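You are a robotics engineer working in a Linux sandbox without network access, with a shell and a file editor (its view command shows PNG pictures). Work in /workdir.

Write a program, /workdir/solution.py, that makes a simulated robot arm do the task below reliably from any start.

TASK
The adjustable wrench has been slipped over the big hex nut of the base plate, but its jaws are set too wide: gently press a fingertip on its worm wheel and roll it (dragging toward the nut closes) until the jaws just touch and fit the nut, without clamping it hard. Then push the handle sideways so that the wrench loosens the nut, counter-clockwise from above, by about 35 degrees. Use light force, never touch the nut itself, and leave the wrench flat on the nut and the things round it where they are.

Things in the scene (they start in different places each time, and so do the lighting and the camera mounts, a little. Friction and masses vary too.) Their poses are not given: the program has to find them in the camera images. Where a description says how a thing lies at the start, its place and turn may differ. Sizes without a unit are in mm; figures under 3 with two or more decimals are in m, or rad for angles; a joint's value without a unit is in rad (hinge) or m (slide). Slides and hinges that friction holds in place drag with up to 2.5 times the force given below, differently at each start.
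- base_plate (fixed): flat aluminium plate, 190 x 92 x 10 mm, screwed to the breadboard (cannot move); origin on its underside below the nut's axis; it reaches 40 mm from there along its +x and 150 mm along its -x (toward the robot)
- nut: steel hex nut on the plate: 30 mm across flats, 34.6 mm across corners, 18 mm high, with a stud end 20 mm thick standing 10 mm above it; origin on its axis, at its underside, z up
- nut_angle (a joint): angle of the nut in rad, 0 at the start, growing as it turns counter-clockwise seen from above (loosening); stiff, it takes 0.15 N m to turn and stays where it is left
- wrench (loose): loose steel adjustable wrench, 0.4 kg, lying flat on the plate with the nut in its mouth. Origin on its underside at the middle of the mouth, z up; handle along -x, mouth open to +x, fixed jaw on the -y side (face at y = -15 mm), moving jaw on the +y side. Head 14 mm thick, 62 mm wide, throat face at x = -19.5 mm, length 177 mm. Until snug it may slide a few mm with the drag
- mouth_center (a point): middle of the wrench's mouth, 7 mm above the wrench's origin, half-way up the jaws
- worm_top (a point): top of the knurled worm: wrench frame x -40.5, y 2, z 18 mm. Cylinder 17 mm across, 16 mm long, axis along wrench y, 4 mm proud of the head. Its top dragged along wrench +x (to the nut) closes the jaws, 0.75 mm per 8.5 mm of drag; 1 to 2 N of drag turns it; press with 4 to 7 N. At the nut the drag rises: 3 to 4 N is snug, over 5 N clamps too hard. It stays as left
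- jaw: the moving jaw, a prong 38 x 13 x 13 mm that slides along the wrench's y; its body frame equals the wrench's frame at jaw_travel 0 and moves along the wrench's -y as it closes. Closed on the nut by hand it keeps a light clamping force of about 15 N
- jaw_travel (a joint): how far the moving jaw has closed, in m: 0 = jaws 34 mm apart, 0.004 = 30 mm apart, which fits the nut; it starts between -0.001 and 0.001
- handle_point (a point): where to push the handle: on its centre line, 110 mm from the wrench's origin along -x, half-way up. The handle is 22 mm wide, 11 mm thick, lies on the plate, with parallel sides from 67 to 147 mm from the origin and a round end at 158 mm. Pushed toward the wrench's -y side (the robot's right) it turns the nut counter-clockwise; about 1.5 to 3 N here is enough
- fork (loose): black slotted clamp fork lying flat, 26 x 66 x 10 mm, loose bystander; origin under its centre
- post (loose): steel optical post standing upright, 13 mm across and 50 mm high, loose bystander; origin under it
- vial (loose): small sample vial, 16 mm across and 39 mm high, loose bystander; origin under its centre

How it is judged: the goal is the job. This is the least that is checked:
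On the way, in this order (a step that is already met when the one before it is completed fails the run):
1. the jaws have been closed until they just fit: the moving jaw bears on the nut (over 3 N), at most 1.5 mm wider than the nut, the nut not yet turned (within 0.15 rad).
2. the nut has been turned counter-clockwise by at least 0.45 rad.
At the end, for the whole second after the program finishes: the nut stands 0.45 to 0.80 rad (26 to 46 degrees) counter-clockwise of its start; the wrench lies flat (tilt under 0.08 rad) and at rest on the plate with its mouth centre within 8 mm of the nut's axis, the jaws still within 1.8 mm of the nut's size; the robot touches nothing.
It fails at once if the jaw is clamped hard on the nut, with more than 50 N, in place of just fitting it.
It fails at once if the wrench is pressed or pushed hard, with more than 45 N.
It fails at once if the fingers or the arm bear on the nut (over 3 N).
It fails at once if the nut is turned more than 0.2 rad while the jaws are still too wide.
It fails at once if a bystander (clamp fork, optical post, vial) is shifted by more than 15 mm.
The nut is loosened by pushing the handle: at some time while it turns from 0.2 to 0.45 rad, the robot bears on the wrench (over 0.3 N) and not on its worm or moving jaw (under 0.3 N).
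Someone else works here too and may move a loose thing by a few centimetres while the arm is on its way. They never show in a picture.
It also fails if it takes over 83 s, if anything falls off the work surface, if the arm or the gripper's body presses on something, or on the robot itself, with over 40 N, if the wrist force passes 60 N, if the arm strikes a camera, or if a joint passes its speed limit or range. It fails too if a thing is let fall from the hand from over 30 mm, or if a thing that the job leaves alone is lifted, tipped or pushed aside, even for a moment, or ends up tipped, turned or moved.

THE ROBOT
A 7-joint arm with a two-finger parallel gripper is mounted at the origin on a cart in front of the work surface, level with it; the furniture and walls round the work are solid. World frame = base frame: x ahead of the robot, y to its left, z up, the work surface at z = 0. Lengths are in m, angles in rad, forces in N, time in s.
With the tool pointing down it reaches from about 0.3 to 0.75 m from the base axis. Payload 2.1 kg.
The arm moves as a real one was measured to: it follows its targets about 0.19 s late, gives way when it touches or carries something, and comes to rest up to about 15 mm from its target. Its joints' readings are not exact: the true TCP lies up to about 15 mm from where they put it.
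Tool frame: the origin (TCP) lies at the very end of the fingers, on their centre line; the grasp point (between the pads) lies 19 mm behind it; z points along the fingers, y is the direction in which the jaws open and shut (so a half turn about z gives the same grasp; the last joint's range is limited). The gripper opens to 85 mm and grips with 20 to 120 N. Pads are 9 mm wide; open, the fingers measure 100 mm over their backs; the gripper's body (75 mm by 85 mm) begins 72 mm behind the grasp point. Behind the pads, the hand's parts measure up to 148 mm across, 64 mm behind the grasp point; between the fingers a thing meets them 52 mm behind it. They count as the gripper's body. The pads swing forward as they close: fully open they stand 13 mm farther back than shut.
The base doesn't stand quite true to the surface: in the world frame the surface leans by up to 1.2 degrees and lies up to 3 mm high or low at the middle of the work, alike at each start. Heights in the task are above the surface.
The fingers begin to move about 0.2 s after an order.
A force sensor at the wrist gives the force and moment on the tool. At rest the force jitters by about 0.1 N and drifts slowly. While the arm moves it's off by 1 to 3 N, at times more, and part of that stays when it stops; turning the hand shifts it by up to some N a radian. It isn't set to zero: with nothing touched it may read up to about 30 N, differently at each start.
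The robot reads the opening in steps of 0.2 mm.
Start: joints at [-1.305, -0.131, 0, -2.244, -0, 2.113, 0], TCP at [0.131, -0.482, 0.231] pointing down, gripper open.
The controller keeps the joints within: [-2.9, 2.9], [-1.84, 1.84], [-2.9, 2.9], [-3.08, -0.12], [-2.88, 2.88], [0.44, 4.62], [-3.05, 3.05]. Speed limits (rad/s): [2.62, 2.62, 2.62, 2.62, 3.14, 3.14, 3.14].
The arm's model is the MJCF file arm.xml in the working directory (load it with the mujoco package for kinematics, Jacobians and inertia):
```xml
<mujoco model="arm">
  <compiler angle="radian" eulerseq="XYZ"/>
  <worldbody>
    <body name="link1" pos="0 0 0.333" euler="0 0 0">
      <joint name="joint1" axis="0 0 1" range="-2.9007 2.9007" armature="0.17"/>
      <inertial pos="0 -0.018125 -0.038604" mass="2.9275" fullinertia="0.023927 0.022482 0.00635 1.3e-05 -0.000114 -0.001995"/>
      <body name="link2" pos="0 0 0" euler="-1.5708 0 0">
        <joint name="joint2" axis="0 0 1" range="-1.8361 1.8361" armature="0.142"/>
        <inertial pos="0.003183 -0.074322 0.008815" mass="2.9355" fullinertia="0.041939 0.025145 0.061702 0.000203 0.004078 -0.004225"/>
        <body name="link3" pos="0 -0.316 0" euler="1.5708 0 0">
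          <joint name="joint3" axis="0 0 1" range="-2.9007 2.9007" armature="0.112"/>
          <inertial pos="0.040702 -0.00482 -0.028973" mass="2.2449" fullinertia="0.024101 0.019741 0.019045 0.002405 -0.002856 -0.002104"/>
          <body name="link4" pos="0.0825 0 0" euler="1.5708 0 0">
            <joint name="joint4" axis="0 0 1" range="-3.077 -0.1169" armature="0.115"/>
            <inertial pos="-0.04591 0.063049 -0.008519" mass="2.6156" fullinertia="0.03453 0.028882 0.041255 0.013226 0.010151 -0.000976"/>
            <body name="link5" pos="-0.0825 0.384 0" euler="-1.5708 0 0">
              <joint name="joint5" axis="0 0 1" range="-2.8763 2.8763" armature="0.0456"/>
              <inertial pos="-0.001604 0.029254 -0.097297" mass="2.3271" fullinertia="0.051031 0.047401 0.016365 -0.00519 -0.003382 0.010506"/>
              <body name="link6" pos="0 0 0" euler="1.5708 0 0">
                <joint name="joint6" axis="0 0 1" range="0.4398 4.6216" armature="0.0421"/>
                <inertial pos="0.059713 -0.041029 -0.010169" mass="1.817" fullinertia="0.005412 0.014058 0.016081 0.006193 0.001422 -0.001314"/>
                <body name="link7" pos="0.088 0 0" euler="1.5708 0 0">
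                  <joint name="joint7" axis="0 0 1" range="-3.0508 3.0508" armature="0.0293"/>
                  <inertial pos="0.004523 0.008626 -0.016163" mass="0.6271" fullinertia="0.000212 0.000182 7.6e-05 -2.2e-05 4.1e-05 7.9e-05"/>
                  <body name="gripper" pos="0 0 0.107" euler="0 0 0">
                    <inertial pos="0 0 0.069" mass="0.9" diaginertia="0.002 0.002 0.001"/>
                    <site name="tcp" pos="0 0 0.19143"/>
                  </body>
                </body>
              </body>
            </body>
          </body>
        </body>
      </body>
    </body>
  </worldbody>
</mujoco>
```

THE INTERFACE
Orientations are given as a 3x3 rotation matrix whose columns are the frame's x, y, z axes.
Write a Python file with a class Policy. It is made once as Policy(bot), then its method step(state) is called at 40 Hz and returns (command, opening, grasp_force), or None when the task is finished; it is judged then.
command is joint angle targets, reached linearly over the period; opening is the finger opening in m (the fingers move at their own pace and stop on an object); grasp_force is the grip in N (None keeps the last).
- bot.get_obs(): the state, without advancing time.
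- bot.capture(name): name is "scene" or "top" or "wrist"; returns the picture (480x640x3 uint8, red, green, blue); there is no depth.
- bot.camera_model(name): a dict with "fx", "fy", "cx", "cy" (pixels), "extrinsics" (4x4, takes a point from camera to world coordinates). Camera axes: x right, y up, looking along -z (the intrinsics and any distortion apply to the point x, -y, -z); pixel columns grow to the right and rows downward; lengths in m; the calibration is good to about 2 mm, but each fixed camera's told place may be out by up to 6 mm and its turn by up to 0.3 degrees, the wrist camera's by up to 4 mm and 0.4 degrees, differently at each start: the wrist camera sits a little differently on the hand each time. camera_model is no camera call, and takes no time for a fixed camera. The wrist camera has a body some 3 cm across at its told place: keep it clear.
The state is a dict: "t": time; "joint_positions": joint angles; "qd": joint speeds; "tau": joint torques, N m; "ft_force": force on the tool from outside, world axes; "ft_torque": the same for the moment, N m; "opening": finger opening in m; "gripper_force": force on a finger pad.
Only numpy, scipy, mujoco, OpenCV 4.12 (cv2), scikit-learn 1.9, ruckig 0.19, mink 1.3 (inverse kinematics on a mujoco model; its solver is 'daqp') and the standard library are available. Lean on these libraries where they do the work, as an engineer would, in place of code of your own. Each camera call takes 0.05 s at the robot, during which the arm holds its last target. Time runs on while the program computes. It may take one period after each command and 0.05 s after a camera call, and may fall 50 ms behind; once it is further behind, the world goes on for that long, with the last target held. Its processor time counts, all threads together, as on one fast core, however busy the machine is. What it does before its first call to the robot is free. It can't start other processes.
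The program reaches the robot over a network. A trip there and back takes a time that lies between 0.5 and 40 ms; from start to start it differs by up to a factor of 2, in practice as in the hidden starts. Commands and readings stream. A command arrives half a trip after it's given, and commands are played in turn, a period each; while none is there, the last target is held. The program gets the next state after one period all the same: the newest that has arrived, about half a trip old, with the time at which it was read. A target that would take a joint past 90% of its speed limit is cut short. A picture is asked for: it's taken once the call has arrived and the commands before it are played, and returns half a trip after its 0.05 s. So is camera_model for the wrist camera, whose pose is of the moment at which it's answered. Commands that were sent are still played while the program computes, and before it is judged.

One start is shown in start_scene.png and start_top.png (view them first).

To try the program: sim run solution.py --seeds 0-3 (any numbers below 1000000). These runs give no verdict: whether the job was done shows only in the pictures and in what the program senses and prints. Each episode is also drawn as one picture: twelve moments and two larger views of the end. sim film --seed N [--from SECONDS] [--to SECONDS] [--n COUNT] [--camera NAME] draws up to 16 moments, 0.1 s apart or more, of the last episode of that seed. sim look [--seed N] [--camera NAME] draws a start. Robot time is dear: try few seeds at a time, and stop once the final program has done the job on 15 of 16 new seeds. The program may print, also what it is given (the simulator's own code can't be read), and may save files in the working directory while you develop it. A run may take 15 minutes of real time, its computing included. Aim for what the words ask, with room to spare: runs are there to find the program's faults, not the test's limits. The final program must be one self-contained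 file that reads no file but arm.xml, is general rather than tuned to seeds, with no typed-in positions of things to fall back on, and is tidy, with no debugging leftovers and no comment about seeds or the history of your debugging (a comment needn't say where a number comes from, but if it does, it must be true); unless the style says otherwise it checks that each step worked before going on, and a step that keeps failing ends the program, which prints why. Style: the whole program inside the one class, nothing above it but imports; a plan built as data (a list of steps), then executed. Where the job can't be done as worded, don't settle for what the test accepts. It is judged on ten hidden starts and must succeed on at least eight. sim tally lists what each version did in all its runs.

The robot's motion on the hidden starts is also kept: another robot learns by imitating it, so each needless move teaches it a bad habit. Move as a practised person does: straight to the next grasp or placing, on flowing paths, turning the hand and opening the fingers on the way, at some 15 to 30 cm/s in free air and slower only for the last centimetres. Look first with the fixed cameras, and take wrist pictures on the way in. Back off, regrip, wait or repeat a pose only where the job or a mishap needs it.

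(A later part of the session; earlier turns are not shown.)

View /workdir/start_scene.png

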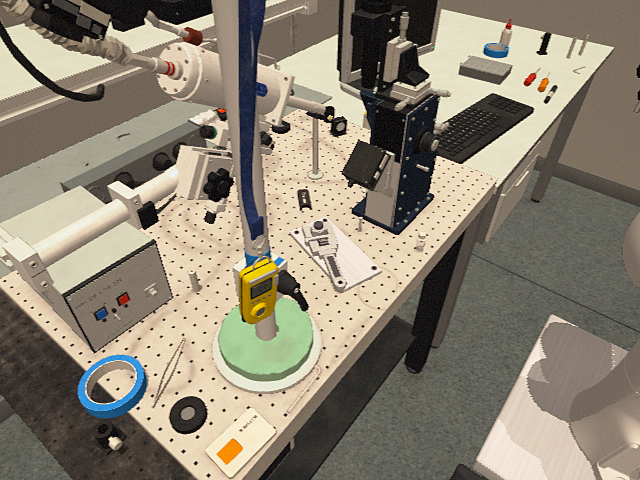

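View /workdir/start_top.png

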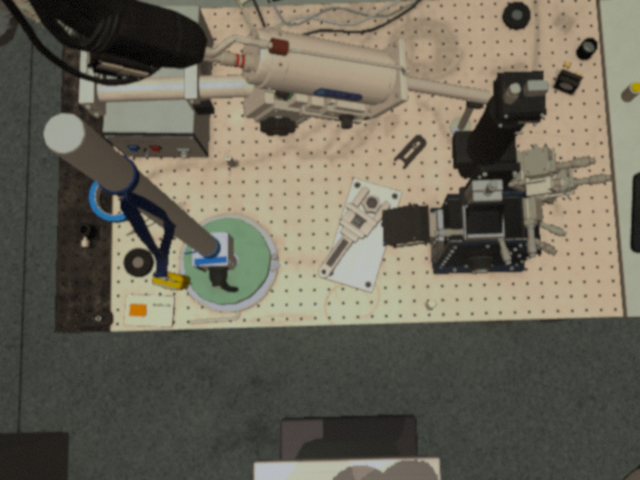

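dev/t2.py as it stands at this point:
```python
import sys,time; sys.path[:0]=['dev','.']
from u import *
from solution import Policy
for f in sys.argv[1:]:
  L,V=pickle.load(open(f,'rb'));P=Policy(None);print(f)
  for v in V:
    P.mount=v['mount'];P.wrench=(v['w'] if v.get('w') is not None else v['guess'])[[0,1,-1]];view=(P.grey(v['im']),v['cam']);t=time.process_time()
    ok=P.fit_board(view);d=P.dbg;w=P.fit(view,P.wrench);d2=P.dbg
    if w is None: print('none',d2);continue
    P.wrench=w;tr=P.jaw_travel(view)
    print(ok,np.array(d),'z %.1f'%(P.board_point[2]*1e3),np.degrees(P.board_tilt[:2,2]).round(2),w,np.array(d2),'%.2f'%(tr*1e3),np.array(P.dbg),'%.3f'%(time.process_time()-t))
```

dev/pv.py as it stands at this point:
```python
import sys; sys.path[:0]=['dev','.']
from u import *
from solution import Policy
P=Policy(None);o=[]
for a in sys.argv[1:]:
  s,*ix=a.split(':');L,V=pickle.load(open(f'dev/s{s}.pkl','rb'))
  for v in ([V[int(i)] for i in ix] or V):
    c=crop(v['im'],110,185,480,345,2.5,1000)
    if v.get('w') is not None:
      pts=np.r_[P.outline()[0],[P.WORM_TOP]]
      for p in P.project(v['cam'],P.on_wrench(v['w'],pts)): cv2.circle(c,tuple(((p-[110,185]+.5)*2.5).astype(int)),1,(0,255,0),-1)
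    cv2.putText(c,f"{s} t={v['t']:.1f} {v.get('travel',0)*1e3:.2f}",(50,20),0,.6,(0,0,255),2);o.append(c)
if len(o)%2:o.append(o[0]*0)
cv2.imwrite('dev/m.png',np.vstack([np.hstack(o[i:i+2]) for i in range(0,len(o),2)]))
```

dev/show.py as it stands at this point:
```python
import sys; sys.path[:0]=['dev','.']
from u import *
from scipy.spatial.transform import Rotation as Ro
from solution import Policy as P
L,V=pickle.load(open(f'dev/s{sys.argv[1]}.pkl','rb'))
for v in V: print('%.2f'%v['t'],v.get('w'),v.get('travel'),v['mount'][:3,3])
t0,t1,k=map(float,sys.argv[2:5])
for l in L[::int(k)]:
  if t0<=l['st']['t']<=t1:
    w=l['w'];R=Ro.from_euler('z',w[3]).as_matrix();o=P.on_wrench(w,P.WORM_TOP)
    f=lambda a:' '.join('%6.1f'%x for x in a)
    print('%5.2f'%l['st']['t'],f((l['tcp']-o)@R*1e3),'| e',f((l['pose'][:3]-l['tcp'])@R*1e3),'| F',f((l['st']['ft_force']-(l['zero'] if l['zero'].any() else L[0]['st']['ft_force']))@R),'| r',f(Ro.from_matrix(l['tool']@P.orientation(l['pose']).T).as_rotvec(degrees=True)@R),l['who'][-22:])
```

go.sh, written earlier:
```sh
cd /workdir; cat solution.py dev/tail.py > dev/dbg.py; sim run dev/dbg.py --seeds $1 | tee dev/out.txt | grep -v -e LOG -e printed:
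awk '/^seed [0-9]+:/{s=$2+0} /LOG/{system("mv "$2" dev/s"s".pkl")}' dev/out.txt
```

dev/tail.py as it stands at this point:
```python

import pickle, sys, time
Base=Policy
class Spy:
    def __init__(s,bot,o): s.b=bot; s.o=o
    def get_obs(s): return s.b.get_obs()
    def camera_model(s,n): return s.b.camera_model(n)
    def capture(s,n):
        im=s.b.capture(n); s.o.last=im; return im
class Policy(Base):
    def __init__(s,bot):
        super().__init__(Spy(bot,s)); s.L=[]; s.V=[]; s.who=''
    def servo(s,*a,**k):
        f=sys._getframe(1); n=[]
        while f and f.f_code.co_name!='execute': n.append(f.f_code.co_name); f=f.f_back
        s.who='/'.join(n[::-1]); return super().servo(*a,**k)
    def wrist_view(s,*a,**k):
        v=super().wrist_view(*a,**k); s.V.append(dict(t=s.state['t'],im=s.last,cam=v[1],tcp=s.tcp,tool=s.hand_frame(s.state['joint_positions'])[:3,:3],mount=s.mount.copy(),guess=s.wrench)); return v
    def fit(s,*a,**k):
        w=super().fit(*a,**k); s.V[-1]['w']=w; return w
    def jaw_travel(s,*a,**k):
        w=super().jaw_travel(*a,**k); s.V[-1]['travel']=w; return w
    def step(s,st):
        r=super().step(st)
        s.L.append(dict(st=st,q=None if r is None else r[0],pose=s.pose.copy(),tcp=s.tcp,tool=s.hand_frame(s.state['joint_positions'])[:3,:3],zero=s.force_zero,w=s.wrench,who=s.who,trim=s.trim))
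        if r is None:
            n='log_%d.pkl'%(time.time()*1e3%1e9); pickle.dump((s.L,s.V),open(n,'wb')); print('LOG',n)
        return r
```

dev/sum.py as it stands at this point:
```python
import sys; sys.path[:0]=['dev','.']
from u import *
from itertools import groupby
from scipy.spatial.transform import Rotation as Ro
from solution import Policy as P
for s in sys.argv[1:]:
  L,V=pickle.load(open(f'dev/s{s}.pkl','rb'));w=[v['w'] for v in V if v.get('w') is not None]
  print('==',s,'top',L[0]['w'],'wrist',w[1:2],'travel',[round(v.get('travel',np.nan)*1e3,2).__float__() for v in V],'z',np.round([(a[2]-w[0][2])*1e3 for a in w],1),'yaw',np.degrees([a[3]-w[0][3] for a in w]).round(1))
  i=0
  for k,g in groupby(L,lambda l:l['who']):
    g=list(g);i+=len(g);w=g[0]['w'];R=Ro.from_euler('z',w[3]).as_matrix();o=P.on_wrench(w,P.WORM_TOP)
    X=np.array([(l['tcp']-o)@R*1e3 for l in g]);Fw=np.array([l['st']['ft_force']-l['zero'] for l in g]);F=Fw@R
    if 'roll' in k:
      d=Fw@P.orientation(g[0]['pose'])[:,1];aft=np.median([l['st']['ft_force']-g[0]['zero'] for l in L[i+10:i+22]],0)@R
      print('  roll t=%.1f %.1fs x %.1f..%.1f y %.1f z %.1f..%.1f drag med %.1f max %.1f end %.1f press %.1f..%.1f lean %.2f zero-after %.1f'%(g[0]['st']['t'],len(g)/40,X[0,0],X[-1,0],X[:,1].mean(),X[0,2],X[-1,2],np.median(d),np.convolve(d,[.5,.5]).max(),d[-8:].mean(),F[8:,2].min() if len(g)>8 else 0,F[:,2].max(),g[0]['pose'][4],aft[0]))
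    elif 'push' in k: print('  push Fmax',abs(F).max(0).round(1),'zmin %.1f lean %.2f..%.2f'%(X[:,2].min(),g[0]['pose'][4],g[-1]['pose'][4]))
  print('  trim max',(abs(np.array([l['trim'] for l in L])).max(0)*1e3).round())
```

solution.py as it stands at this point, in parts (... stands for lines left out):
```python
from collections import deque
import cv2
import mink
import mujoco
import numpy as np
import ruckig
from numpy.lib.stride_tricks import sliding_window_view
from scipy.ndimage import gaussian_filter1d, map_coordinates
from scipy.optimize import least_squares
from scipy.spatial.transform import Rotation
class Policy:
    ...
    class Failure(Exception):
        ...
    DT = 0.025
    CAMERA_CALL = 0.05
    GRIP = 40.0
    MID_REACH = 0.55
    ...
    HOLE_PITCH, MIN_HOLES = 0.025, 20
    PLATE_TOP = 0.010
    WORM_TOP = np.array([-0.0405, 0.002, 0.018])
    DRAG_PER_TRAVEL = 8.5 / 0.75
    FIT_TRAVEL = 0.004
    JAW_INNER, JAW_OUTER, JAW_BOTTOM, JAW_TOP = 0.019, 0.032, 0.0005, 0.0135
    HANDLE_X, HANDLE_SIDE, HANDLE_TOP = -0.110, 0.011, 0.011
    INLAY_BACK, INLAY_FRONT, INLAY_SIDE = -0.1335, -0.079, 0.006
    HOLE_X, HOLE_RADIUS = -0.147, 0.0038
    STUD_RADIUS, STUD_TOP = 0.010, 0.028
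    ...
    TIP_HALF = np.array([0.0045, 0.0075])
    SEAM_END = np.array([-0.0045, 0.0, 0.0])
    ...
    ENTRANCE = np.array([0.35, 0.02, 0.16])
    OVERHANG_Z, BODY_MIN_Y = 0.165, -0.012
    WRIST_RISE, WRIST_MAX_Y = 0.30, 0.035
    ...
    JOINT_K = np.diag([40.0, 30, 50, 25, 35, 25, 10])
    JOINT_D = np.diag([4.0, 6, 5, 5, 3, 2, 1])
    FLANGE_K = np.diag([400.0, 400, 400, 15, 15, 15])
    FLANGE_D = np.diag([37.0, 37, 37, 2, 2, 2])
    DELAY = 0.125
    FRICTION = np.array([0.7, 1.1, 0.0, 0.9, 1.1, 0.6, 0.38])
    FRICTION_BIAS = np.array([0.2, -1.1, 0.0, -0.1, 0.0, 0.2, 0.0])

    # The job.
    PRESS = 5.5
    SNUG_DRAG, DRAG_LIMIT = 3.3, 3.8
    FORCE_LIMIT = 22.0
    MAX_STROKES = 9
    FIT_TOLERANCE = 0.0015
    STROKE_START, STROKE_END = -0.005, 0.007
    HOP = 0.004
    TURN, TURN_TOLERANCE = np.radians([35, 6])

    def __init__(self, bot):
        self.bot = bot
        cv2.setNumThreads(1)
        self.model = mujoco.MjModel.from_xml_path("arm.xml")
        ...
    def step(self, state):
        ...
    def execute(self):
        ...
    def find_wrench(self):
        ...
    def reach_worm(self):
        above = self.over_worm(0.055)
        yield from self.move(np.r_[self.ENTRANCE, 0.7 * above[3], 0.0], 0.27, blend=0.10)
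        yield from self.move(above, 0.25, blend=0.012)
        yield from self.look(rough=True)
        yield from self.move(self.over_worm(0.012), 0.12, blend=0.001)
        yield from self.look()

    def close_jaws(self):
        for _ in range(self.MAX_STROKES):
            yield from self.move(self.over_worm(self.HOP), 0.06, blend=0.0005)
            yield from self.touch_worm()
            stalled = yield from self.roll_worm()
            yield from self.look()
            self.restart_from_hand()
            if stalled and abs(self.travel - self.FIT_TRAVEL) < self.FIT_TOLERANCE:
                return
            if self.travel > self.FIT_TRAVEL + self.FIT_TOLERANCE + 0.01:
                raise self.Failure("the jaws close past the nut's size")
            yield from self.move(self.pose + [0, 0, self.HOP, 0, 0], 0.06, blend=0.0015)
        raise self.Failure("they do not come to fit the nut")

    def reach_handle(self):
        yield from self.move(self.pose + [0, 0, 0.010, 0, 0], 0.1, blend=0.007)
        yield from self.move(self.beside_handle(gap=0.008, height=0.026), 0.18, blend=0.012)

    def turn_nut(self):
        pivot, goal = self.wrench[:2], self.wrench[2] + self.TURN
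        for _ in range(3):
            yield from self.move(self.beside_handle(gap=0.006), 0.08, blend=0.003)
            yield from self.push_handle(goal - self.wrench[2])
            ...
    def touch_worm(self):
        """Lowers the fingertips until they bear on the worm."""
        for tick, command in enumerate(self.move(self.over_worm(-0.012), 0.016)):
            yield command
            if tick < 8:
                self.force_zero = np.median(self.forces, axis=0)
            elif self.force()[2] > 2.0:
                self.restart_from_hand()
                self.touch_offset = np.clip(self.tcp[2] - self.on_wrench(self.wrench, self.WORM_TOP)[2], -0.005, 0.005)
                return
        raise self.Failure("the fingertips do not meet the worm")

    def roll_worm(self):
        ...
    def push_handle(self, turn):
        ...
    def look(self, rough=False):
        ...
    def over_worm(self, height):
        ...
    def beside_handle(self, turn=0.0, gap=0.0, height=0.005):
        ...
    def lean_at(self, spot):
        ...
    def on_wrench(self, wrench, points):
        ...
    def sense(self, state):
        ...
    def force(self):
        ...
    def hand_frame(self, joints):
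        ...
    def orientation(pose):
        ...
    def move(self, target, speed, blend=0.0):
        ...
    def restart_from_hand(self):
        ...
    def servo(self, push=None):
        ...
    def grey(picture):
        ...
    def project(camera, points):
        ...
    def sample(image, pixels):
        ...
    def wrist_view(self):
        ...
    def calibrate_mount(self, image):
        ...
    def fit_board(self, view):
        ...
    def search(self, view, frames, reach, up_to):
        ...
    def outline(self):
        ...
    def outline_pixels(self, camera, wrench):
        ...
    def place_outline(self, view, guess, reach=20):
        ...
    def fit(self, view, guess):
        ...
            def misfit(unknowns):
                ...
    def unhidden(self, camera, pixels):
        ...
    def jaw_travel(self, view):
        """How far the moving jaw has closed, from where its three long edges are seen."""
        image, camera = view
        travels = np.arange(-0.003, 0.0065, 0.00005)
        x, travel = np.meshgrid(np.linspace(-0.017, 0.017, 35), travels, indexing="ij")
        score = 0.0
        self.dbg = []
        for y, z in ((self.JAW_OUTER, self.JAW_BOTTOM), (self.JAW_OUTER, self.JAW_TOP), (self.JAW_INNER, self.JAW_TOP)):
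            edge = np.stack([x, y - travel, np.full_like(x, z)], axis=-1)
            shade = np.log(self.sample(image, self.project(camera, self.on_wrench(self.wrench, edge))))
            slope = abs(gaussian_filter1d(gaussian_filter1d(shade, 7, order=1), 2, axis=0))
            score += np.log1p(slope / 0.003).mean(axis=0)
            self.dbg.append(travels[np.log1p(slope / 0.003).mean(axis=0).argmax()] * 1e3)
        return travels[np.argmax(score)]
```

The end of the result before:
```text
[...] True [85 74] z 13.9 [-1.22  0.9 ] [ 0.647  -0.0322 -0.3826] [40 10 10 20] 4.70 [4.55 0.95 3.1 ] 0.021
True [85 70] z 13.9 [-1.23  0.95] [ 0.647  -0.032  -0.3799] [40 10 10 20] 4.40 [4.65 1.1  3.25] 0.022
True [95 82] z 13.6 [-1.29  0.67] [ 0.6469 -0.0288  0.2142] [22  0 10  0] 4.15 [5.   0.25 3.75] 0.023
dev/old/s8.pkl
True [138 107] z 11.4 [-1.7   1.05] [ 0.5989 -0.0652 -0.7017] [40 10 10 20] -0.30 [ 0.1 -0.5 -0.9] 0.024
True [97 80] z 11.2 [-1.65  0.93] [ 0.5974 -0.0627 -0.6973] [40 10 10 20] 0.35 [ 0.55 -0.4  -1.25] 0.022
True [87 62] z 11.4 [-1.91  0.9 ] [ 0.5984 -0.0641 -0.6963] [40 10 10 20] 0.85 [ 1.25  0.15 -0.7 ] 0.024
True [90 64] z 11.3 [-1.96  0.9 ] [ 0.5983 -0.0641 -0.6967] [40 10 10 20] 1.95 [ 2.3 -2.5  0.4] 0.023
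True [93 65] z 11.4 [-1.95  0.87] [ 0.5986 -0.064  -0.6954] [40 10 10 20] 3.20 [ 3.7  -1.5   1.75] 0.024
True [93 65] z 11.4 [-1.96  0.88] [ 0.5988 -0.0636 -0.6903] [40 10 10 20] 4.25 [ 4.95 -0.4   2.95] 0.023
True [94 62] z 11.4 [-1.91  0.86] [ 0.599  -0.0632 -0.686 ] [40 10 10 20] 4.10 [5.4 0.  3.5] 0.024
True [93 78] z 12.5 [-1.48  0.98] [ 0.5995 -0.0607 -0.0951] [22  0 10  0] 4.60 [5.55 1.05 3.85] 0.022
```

```bash
cd /workdir; python - <<'E'
s=open('solution.py').read()
def cut(a,b,new):
    global s
    i=s.index(a);j=s.index(b,i);s=s[:i]+new+s[j:]
def rep(a,b):
    global s
    assert a in s,a
    s=s.replace(a,b)
cut("    JAW_INNER","    HANDLE_X","    JAW_EDGES = (0.0314, 0.0011), (0.019, 0.012)  # y, z of its outer foot and its inner shoulder\n")
rep("((self.JAW_OUTER, self.JAW_BOTTOM), (self.JAW_OUTER, self.JAW_TOP), (self.JAW_INNER, self.JAW_TOP))","self.JAW_EDGES")
rep("its three long","its long")
cut("    def close_jaws","    def reach_handle",'''    def close_jaws(self):
        for _ in range(self.MAX_STROKES):
            nearly_shut = self.travel > self.FIT_TRAVEL - self.FIT_TOLERANCE / 2
            yield from self.move(self.over_worm(self.HOP), 0.06, blend=0.0005)
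            yield from self.touch_worm()
            stalled = yield from self.roll_worm()
            yield from self.look()
            self.restart_from_hand()
            # A whole stroke on jaws that were nearly shut means the fingertip slid on the stopped worm.
            if (stalled or nearly_shut) and abs(self.travel - self.FIT_TRAVEL) < self.FIT_TOLERANCE:
                return
            if self.travel > self.FIT_TRAVEL + 2 * self.FIT_TOLERANCE:
                raise self.Failure("they close past the nut's size")
            clear = np.r_[self.pose[:2], self.over_worm(self.HOP)[2], self.pose[3:]]
            yield from self.move(clear, 0.06, blend=0.0012)
        raise self.Failure("they do not come to fit the nut")

''')
rep("FIT_TOLERANCE = 0.0015","FIT_TOLERANCE = 0.0008");rep("3.3, 3.8","3.6, 4.1");rep("MAX_STROKES = 9","MAX_STROKES = 12");rep("HOP = 0.004","HOP = 0.0045")
rep("over_worm(0.012), 0.12","over_worm(0.014), 0.12");rep("0.25, blend=0.012","0.25, blend=0.006")
rep("[2], -0.005, 0.005)","[2], -0.003, 0.004)")
open('solution.py','w').write(s)
E
python dev/t2.py dev/old/* | sed 's/.*\] \(-\?[0-9.]* \[[^]]*\]\) 0.*/\1/' | tr '\n' ' ' | sed 's/dev/\ndev/g'; echo
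python - <<'E'
import re
s=open('/workdir/dev/tail.py').read()
s=s.replace("w=s.wrench,","w=s.wrench,worm=s.on_wrench(s.wrench,s.WORM_TOP),").replace("s.V[-1]['w']=w;","s.V[-1].update(w=w,board=(s.board_point,s.board_tilt));")
open('/workdir/dev/tail.py','w').write(s)
for f in ('show','sum'):
  s=open(f'/workdir/dev/{f}.py').read().replace("P.on_wrench(w,P.WORM_TOP)","l['worm']" if f=='show' else "g[0]['worm']").replace("'z',np.round([(a[2]-w[0][2])*1e3 for a in w],1),","").replace("w[3]","w[2]").replace("a[3]-w[0][3]","a[2]-w[0][2]")
  open(f'/workdir/dev/{f}.py','w').write(s)
s=open('/workdir/dev/pv.py').read().replace("      pts=","      P.board_point,P.board_tilt=v['board'];pts=");open('/workdir/dev/pv.py','w').write(s)
E
bash dev/go.sh 11,20,23,18,28; python dev/sum.py 11 20 23 18 28
```

```text

dev/old/s0.pkl 0.25 [0.3 0.2] 0.30 [0.35 0.25] 1.25 [1.35 1.2 ] 2.75 [2.85 2.65] 3.80 [3.9  3.65] 4.10 [4.2 4. ] 4.45 [4.55 4.25] 
dev/old/s11.pkl none [np.int64(40), np.int64(10), np.int64(0), np.int64(11)] 1.15 [1.4 0.4] 1.00 [1.25 0.3 ] 1.20 [1.45 0.5 ] 0.95 [1.2  0.25] 2.05 [2.45 1.5 ] 2.25 [2.6 1.6] 2.40 [2.75 1.75] 2.45 [2.85 1.85] 2.50 [2.85 1.85] 2.65 [3.05 2.05] 2.70 [3.1 2.1] 
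dev/old/s22.pkl -0.85 [-1.2  -0.45] -0.75 [-0.85 -0.7 ] 0.45 [0.2 1. ] 1.30 [1.2  1.35] 2.60 [2.55 2.7 ] 3.65 [3.75 3.65] 4.05 [4.05 4.  ] 4.00 [4.05 3.95] 
dev/old/s3.pkl 0.20 [0.15 0.25] 0.45 [0.5  0.45] 1.20 [1.2 1.2] 2.30 [2.4  2.15] 3.75 [3.8 3.7] 3.85 [3.9 3.8] 4.30 [4.15 4.4 ] 
dev/old/s8.pkl -0.60 [-0.65  5.25] -0.40 [-0.25 -0.65] 0.25 [0.4  0.05] 1.35 [1.5 1.1] 2.70 [2.85 2.5 ] 3.95 [4.1  3.75] 4.40 [4.55 4.3 ] 4.65 [4.75 4.55] 
seed 11: ran (18.25 s, 0.12 s of it while the program computed)
  peaks (forces smoothed over 0.04 s; joint_speed as a share of its limit): {'wrist_N': 7.35, 'joint_speed': 0.38}
    Done: the wrench has turned 34.5 degrees
seed 20: ran (20.27 s, 0.12 s of it while the program computed)
  peaks (forces smoothed over 0.04 s; joint_speed as a share of its limit): {'wrist_N': 7.26, 'joint_speed': 0.37}
    Done: the wrench has turned 34.5 degrees
seed 23: ran (19.97 s, 0.14 s of it while the program computed)
  peaks (forces smoothed over 0.04 s; joint_speed as a share of its limit): {'wrist_N': 7.29, 'joint_speed': 0.39}
    Done: the wrench has turned 33.9 degrees
seed 18: ran (19.7 s, 0.14 s of it while the program computed)
  peaks (forces smoothed over 0.04 s; joint_speed as a share of its limit): {'wrist_N': 7.22, 'joint_speed': 0.43}
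    Done: the wrench has turned 33.6 degrees
seed 28: ran (19.85 s, 0.13 s of it while the program computed)
  peaks (forces smoothed over 0.04 s; joint_speed as a share of its limit): {'wrist_N': 7.16, 'joint_speed': 0.36}
    Done: the wrench has turned 34.5 degrees
seed 11 drawn, picture: /workdir/pics/film_28_11.png
seed 18 drawn, picture: /workdir/pics/film_28_18.png
seed 20 drawn, picture: /workdir/pics/film_28_20.png
seed 23 drawn, picture: /workdir/pics/film_28_23.png
seed 28 drawn, picture: /workdir/pics/film_28_28.png
5 run
== 11 top [ 0.5745 -0.0494 -0.3   ] wrist [array([ 0.5897, -0.0508, -0.2979])] travel [nan, 1.05, 2.05, 3.55, 4.65, 4.35] yaw [ 0.   0.1 -0.1  0.9 35.3]
  roll t=4.8 1.3s x -6.0..5.7 y -4.6 z 2.8..3.3 drag med 2.0 max 2.5 end 2.0 press 5.1..6.9 lean 0.18 zero-after 0.0
  roll t=7.4 1.2s x -5.5..5.6 y -4.1 z 1.4..1.8 drag med 2.1 max 2.5 end 1.8 press 4.6..7.2 lean 0.19 zero-after 0.5
  roll t=9.8 2.4s x -5.7..5.2 y -4.3 z 1.5..1.9 drag med 2.7 max 4.1 end 4.0 press 4.8..7.1 lean 0.19 zero-after 0.9
  push Fmax [1.3 4.8 2.5] zmin -14.1 lean 0.00..0.36
  trim max [ 4.  9. 10.  9. 11. 13.  5.]
== 20 top [ 0.6166  0.0322 -0.22  ] wrist [array([ 0.6213,  0.035 , -0.2469])] travel [2.75, 0.6, 1.55, 2.8, 3.65, 4.05, 3.7] yaw [ 0.   0.   0.1  0.2  0.2 -1.2 33.2]
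  roll t=5.1 1.3s x -5.6..5.7 y 1.8 z -1.4..-1.6 drag med 2.5 max 2.9 end 2.5 press 5.4..7.5 lean -0.04 zero-after -0.3
  roll t=7.7 1.3s x -5.0..5.6 y 2.4 z -1.9..-2.1 drag med 2.2 max 2.6 end 2.4 press 5.2..6.6 lean -0.04 zero-after 0.3
  roll t=10.2 1.4s x -5.8..5.5 y 2.2 z -1.9..-2.1 drag med 2.1 max 2.5 end 2.2 press 4.8..6.4 lean -0.04 zero-after 0.3
  roll t=12.8 1.5s x -6.1..-1.9 y 2.4 z -2.0..-1.9 drag med 3.0 max 3.9 end 3.8 press 5.0..6.8 lean -0.04 zero-after 0.5
  push Fmax [1.7 4.6 2.6] zmin -16.4 lean -0.17..0.00
  trim max [ 5. 10.  9. 11.  9. 11.  2.]
== 23 top [ 0.5447  0.0035 -0.26  ] wrist [array([ 0.5494,  0.007 , -0.2548])] travel [-0.35, -0.1, 1.0, 2.05, 3.7, 4.1, 4.25] yaw [ 0.   0.   0.1  0.1  0.   0.2 34.1]
  roll t=4.9 1.2s x -5.2..5.8 y -0.2 z -2.3..-2.2 drag med 2.0 max 2.5 end 2.3 press 5.3..7.6 lean 0.00 zero-after 0.2
  roll t=7.4 1.6s x -5.1..5.9 y -0.1 z -3.5..-3.4 drag med 2.6 max 3.1 end 2.8 press 5.2..7.0 lean 0.00 zero-after 0.3
  roll t=10.2 1.3s x -5.9..5.6 y -0.2 z -3.5..-3.5 drag med 1.9 max 2.4 end 2.0 press 4.9..7.2 lean 0.00 zero-after 0.3
  roll t=12.7 1.4s x -5.7..-2.2 y -0.2 z -3.5..-3.4 drag med 3.1 max 4.0 end 3.8 press 5.3..6.9 lean 0.00 zero-after 0.7
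  push Fmax [1.4 4.8 2.1] zmin -17.7 lean -0.07..0.01
  trim max [ 8.  9. 10.  9.  9. 11.  2.]
== 18 top [ 0.6191 -0.0608 -0.7   ] wrist [array([ 0.6227, -0.0705, -0.7218])] travel [-0.25, 0.35, 1.15, 2.35, 3.5, 4.15, 4.1] yaw [ 0.   0.2  0.2  0.3  0.2  0.4 34. ]
  roll t=5.2 1.2s x -5.3..6.0 y -4.4 z -1.6..-0.4 drag med 2.0 max 2.6 end 2.3 press 4.1..6.7 lean 0.23 zero-after 0.3
  roll t=7.5 1.2s x -5.1..6.0 y -3.9 z -1.7..-0.3 drag med 1.9 max 2.5 end 1.7 press 4.1..6.4 lean 0.24 zero-after 0.4
  roll t=9.9 1.3s x -5.6..5.9 y -4.4 z -1.9..-0.4 drag med 2.2 max 2.6 end 1.6 press 4.1..6.6 lean 0.24 zero-after 0.2
  roll t=12.3 1.4s x -5.6..1.5 y -4.4 z -2.0..-0.8 drag med 2.4 max 3.9 end 3.7 press 4.4..6.1 lean 0.24 zero-after 0.8
  push Fmax [1.6 4.  2.6] zmin -18.1 lean 0.00..0.19
  trim max [ 3. 10.  7. 11.  6. 12.  6.]
== 28 top [0.6263 0.0647 0.06  ] wrist [array([0.6311, 0.0537, 0.0565])] travel [-0.1, 0.25, 1.05, 2.1, 3.3, 3.95, 4.0] yaw [ 0.   0.  -0.1 -0.1 -0.  -0.5 34. ]
  roll t=5.0 1.3s x -6.1..5.5 y 2.6 z 0.9..1.1 drag med 1.8 max 2.2 end 1.7 press 5.0..7.2 lean -0.06 zero-after 0.7
  roll t=7.5 1.3s x -5.0..5.7 y 3.4 z 0.5..0.4 drag med 2.4 max 2.7 end 2.1 press 4.8..6.9 lean -0.06 zero-after 0.2
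  roll t=9.9 1.4s x -5.7..5.8 y 3.6 z 0.4..0.3 drag med 2.2 max 2.6 end 2.0 press 4.8..6.7 lean -0.06 zero-after 0.0
  roll t=12.5 1.4s x -5.9..-0.8 y 3.8 z 0.4..0.5 drag med 2.6 max 3.9 end 3.6 press 5.0..6.6 lean -0.06 zero-after 1.0
  push Fmax [2.3 4.7 3. ] zmin -13.2 lean -0.12..0.00
  trim max [ 6. 14.  9. 11.  7. 10.  3.]
```

```bash
cd /workdir; python dev/pv.py 11:4:5 20:5:6 23:5 18:5; python dev/show.py 11 11.2 99 3 | tail -n +7
```

View /workdir/dev/m.png

View /workdir/pics/film_28_11.png

```text
11.22    3.8   -4.3    1.9 | e    5.6    0.2    0.4 | F   -3.8    0.5    5.9 | r   -0.2    0.3   -0.1 close_jaws/roll_worm
11.30    3.9   -4.3    1.9 | e    5.9    0.3    0.4 | F   -3.7    0.7    5.8 | r   -0.2    0.4   -0.1 close_jaws/roll_worm
11.38    3.9   -4.4    1.9 | e    6.2    0.3    0.4 | F   -3.9    0.7    5.9 | r   -0.2    0.4   -0.1 close_jaws/roll_worm
11.45    4.0   -4.3    1.9 | e    6.3    0.3    0.4 | F   -3.6    0.3    5.4 | r   -0.2    0.4   -0.1 close_jaws/roll_worm
11.53    4.1   -4.4    1.9 | e    6.4    0.3    0.5 | F   -4.2    0.6    5.8 | r   -0.2    0.4   -0.1 close_jaws/roll_worm
11.60    4.3   -4.4    1.9 | e    6.5    0.3    0.5 | F   -4.0    0.5    5.3 | r   -0.2    0.5   -0.1 close_jaws/roll_worm
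11.68    4.5   -4.4    1.9 | e    6.7    0.3    0.5 | F   -4.0    0.6    5.5 | r   -0.2    0.5   -0.1 close_jaws/roll_worm
11.75    4.6   -4.5    2.0 | e    6.9    0.4    0.5 | F   -3.6    0.2    5.3 | r   -0.2    0.5   -0.1 close_jaws/roll_worm
11.82    4.8   -4.5    1.9 | e    7.0    0.4    0.6 | F   -3.9    0.4    6.1 | r   -0.2    0.5   -0.1 close_jaws/roll_worm
11.90    5.0   -4.5    2.0 | e    7.0    0.4    0.5 | F   -4.2    0.4    5.2 | r   -0.2    0.5   -0.1 close_jaws/roll_worm
11.97    5.2   -4.6    1.9 | e    7.0    0.5    0.6 | F   -4.3    0.5    6.2 | r   -0.2    0.5   -0.1 close_jaws/roll_worm
12.05    5.2   -4.6    1.9 | e    7.0    0.5    0.6 | F   -4.3    0.8    5.6 | r   -0.2    0.6   -0.1 close_jaws/roll_worm
12.12    5.2   -4.6    1.9 | e    7.1    0.5    0.6 | F   -4.2    0.6    5.7 | r   -0.2    0.6   -0.1 close_jaws/roll_worm
12.28    5.2   -4.5    1.9 | e   -0.0   -0.0    0.0 | F   -4.4    0.8    5.6 | r   -0.2    0.6   -0.1 reach_handle/move
12.36    5.2   -4.5    1.9 | e   -0.0   -0.0    1.3 | F   -4.2    0.8    5.6 | r   -0.2    0.6   -0.1 reach_handle/move
12.43    5.2   -4.5    2.1 | e   -0.1    0.0    4.1 | F   -3.0    0.6    2.7 | r   -0.2    0.6   -0.1 reach_handle/move
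12.51    6.0   -4.4    3.7 | e   -1.7    0.3    5.7 | F   -0.1   -0.5   -0.7 | r   -0.3    0.4   -0.1 reach_handle/move
12.58    7.7   -3.9    7.2 | e   -6.9    1.8    4.3 | F    0.9    0.1    0.2 | r   -0.9   -0.1   -0.1 reach_handle/move
12.66    6.8   -3.4   10.3 | e  -12.8    4.7    1.2 | F    0.6    0.6   -0.0 | r   -1.8   -0.6   -0.1 reach_handle/move
12.73    0.9   -2.0   11.5 | e  -16.7    6.7   -0.6 | F    0.9   -0.0   -0.2 | r   -2.6   -0.7   -0.1 reach_handle/move
12.81   -7.1    1.8   10.8 | e  -20.6    5.8   -0.5 | F    1.2    0.6    0.6 | r   -2.6   -0.9   -0.1 reach_handle/move
12.88  -18.1    5.1    9.6 | e  -22.0    5.2    0.2 | F    1.4    0.5    0.5 | r   -2.6   -1.0   -0.1 reach_handle/move
12.96  -30.7    7.8    8.6 | e  -20.7    5.6    0.5 | F    0.4    0.3    0.2 | r   -2.6   -1.0   -0.1 reach_handle/move
13.03  -43.2   10.4    7.9 | e  -17.1    6.5    0.6 | F    0.2   -1.5    0.1 | r   -2.5   -1.0   -0.1 reach_handle/move
13.11  -54.1   13.5    7.5 | e  -12.0    6.5    0.1 | F   -1.5   -1.2    1.0 | r   -2.2   -0.9   -0.1 turn_nut/move
13.18  -62.1   17.0    7.3 | e   -6.4    4.3   -2.2 | F   -0.1   -0.0    0.5 | r   -1.3   -0.6   -0.1 turn_nut/move
13.26  -67.0   19.7    6.6 | e   -1.9    1.5   -6.4 | F   -0.9   -0.1    1.0 | r   -0.4   -0.4   -0.1 turn_nut/move
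13.33  -68.8   20.4    4.2 | e   -0.0    0.3   -9.8 | F   -0.1    0.4    0.7 | r   -0.1   -0.4   -0.1 turn_nut/move
13.41  -69.2   20.2   -0.5 | e    0.3    0.1  -10.1 | F    0.2    0.2   -0.1 | r   -0.1   -0.4   -0.1 turn_nut/move
13.48  -69.5   19.9   -6.1 | e    0.6   -0.6   -5.9 | F    0.0   -0.6   -0.2 | r   -0.0   -0.4   -0.1 turn_nut/push_handle
13.56  -69.8   19.5  -10.8 | e    0.9   -1.9   -1.7 | F   -0.1   -0.4   -0.1 | r    0.1   -0.3   -0.1 turn_nut/push_handle
13.63  -70.1   18.3  -12.3 | e    1.1   -2.5   -0.4 | F   -0.1   -0.3   -0.2 | r    0.4   -0.2   -0.1 turn_nut/push_handle
13.71  -70.0   16.9  -12.6 | e    0.8   -3.0   -0.4 | F   -0.1   -0.0   -0.3 | r    0.6   -0.1   -0.1 turn_nut/push_handle
13.78  -69.9   15.2  -12.9 | e    0.5   -3.5   -0.4 | F   -0.2    1.1    0.1 | r    0.8   -0.0   -0.1 turn_nut/push_handle
13.86  -69.9   13.7  -13.0 | e    0.3   -4.4   -0.5 | F   -0.3    2.2    0.1 | r    1.0    0.0   -0.0 turn_nut/push_handle
13.93  -69.9   12.8  -12.9 | e    0.2   -6.0   -0.7 | F   -0.5    3.7   -0.7 | r    1.2    0.1    0.0 turn_nut/push_handle
14.01  -69.9   11.8  -13.0 | e    0.0   -7.5   -0.7 | F   -0.3    4.1    0.5 | r    1.4    0.1    0.1 turn_nut/push_handle
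14.08  -70.0   10.4  -13.1 | e   -0.0   -8.8   -0.7 | F   -0.9    3.9   -0.1 | r    1.6    0.1    0.1 turn_nut/push_handle
14.16  -70.1    8.8  -13.1 | e    0.0   -9.9   -0.7 | F   -0.6    3.3   -0.5 | r    1.7    0.1    0.2 turn_nut/push_handle
14.23  -70.1    7.0  -13.3 | e   -0.0  -10.8   -0.6 | F   -0.4    3.9   -0.1 | r    1.8    0.1    0.2 turn_nut/push_handle
14.31  -70.2    4.8  -13.4 | e    0.1  -11.5   -0.4 | F   -0.1    4.1   -0.5 | r    1.9    0.2    0.3 turn_nut/push_handle
14.38  -70.1    2.1  -13.4 | e    0.2  -11.8   -0.4 | F   -0.1    3.5   -1.1 | r    1.9    0.2    0.3 turn_nut/push_handle
14.46  -70.0   -1.1  -13.5 | e    0.2  -11.6   -0.2 | F   -0.2    4.0   -0.1 | r    2.0    0.2    0.3 turn_nut/push_handle
14.53  -69.7   -4.7  -13.6 | e    0.3  -11.1   -0.1 | F    0.2    2.9   -0.2 | r    2.0    0.3    0.3 turn_nut/push_handle
14.61  -69.4   -8.3  -13.6 | e    0.4  -10.6   -0.1 | F    0.4    4.4   -0.9 | r    2.0    0.3    0.3 turn_nut/push_handle
14.68  -69.0  -11.9  -13.6 | e    0.5  -10.1   -0.0 | F    0.2    3.8   -1.4 | r    2.0    0.3    0.3 turn_nut/push_handle
14.76  -68.5  -15.5  -13.6 | e    0.5   -9.6    0.0 | F    0.2    4.0   -2.1 | r    2.0    0.2    0.3 turn_nut/push_handle
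14.83  -67.7  -18.8  -13.9 | e    0.4   -9.2    0.3 | F   -0.0    4.7   -0.7 | r    2.0    0.2    0.3 turn_nut/push_handle
14.91  -67.0  -21.8  -13.9 | e    0.4   -9.0    0.4 | F    0.2    4.2   -1.1 | r    1.9    0.2    0.3 turn_nut/push_handle
14.98  -66.2  -24.7  -13.9 | e    0.4   -8.9    0.4 | F    1.0    4.0   -1.1 | r    1.9    0.2    0.3 turn_nut/push_handle
15.06  -65.4  -27.5  -14.0 | e    0.3   -8.8    0.5 | F    0.2    4.0   -0.9 | r    1.8    0.2    0.3 turn_nut/push_handle
15.13  -64.5  -30.2  -14.0 | e    0.2   -8.5    0.6 | F    0.6    3.9   -0.8 | r    1.7    0.2    0.3 turn_nut/push_handle
15.21  -63.5  -32.9  -14.0 | e    0.1   -8.1    0.6 | F   -0.0    4.1   -1.9 | r    1.6    0.1    0.3 turn_nut/push_handle
15.28  -62.6  -35.4  -14.0 | e   -0.1   -7.7    0.7 | F    0.7    3.8   -1.4 | r    1.5    0.1    0.3 turn_nut/push_handle
15.36  -61.7  -37.8  -14.1 | e   -0.3   -7.1    0.8 | F    0.3    4.5   -1.4 | r    1.4    0.1    0.3 turn_nut/push_handle
15.43  -60.8  -40.0  -14.0 | e   -0.5   -6.4    0.7 | F    0.7    3.8   -1.5 | r    1.3    0.0    0.2 turn_nut/push_handle
15.51  -60.1  -42.1  -13.9 | e   -0.7   -5.6    0.7 | F    0.4    3.9   -1.8 | r    1.1   -0.0    0.2 turn_nut/push_handle
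15.58  -59.5  -43.9  -13.8 | e   -0.9   -4.7    0.6 | F    0.6    4.6   -0.8 | r    0.9   -0.1    0.2 turn_nut/push_handle
15.66  -59.1  -45.4  -13.7 | e   -1.0   -3.9    0.5 | F    1.1    4.7   -0.6 | r    0.7   -0.1    0.2 turn_nut/push_handle
15.73  -58.8  -46.6  -13.5 | e   -1.1   -3.0    0.3 | F    0.9    4.2   -0.5 | r    0.5   -0.1    0.2 turn_nut/push_handle
15.81  -58.7  -47.5  -13.4 | e   -1.2   -2.1    0.2 | F    0.7    4.0   -0.8 | r    0.3   -0.2    0.1 turn_nut/push_handle
15.88  -58.8  -48.0  -13.3 | e   -1.1   -1.6    0.1 | F    0.5    3.9   -0.6 | r    0.2   -0.2    0.1 turn_nut/push_handle
15.96  -67.3   17.2  -13.7 | e   -0.0    0.2   -0.0 | F    3.0    3.1   -0.5 | r   -0.0   -0.2    0.1 turn_nut/move
16.03  -67.3   17.3  -13.6 | e   -0.5    1.3   -0.1 | F    2.4    2.0   -0.9 | r   -0.5   -0.0    0.1 turn_nut/move
16.11  -67.0   18.1  -13.6 | e   -1.3    2.3    0.0 | F    1.3    1.2   -0.3 | r   -1.1    0.2    0.2 turn_nut/move
16.18  -68.1   19.6  -13.7 | e   -0.4    1.8    1.3 | F    1.0    0.6    0.1 | r   -1.2    0.4    0.1 turn_nut/move
16.26  -69.4   21.5  -13.2 | e    0.8    0.3    4.5 | F    0.4   -0.4   -0.9 | r   -0.7    0.4    0.1 turn_nut/move
16.33  -69.8   22.3  -11.2 | e    1.2   -0.0    9.0 | F    0.5   -0.5   -0.5 | r   -0.3    0.2    0.1 turn_nut/move
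16.41  -69.4   22.6   -6.6 | e    0.7    0.1   12.6 | F    0.5    1.1   -0.9 | r   -0.2    0.1    0.1 turn_nut/move
16.48  -69.7   22.5    0.7 | e    0.9    0.7   13.6 | F   -0.9    0.0   -0.2 | r   -0.2    0.1    0.1 turn_nut/move
16.56  -69.7   22.5    9.4 | e    0.8    1.1   11.5 | F    0.3   -0.5   -0.2 | r   -0.2    0.1    0.1 turn_nut/move
16.63  -69.6   22.8   17.7 | e    0.7    1.2    7.1 | F    0.4    1.0    0.6 | r   -0.2    0.1    0.1 turn_nut/move
16.71  -69.7   23.3   23.9 | e    0.7    1.2    2.2 | F   -0.3    0.7    1.4 | r   -0.2    0.1    0.1 turn_nut/move
16.78  -70.0   23.9   27.0 | e    1.0    0.7   -0.8 | F   -0.2    0.1    0.5 | r   -0.1    0.1    0.1 turn_nut/move
```

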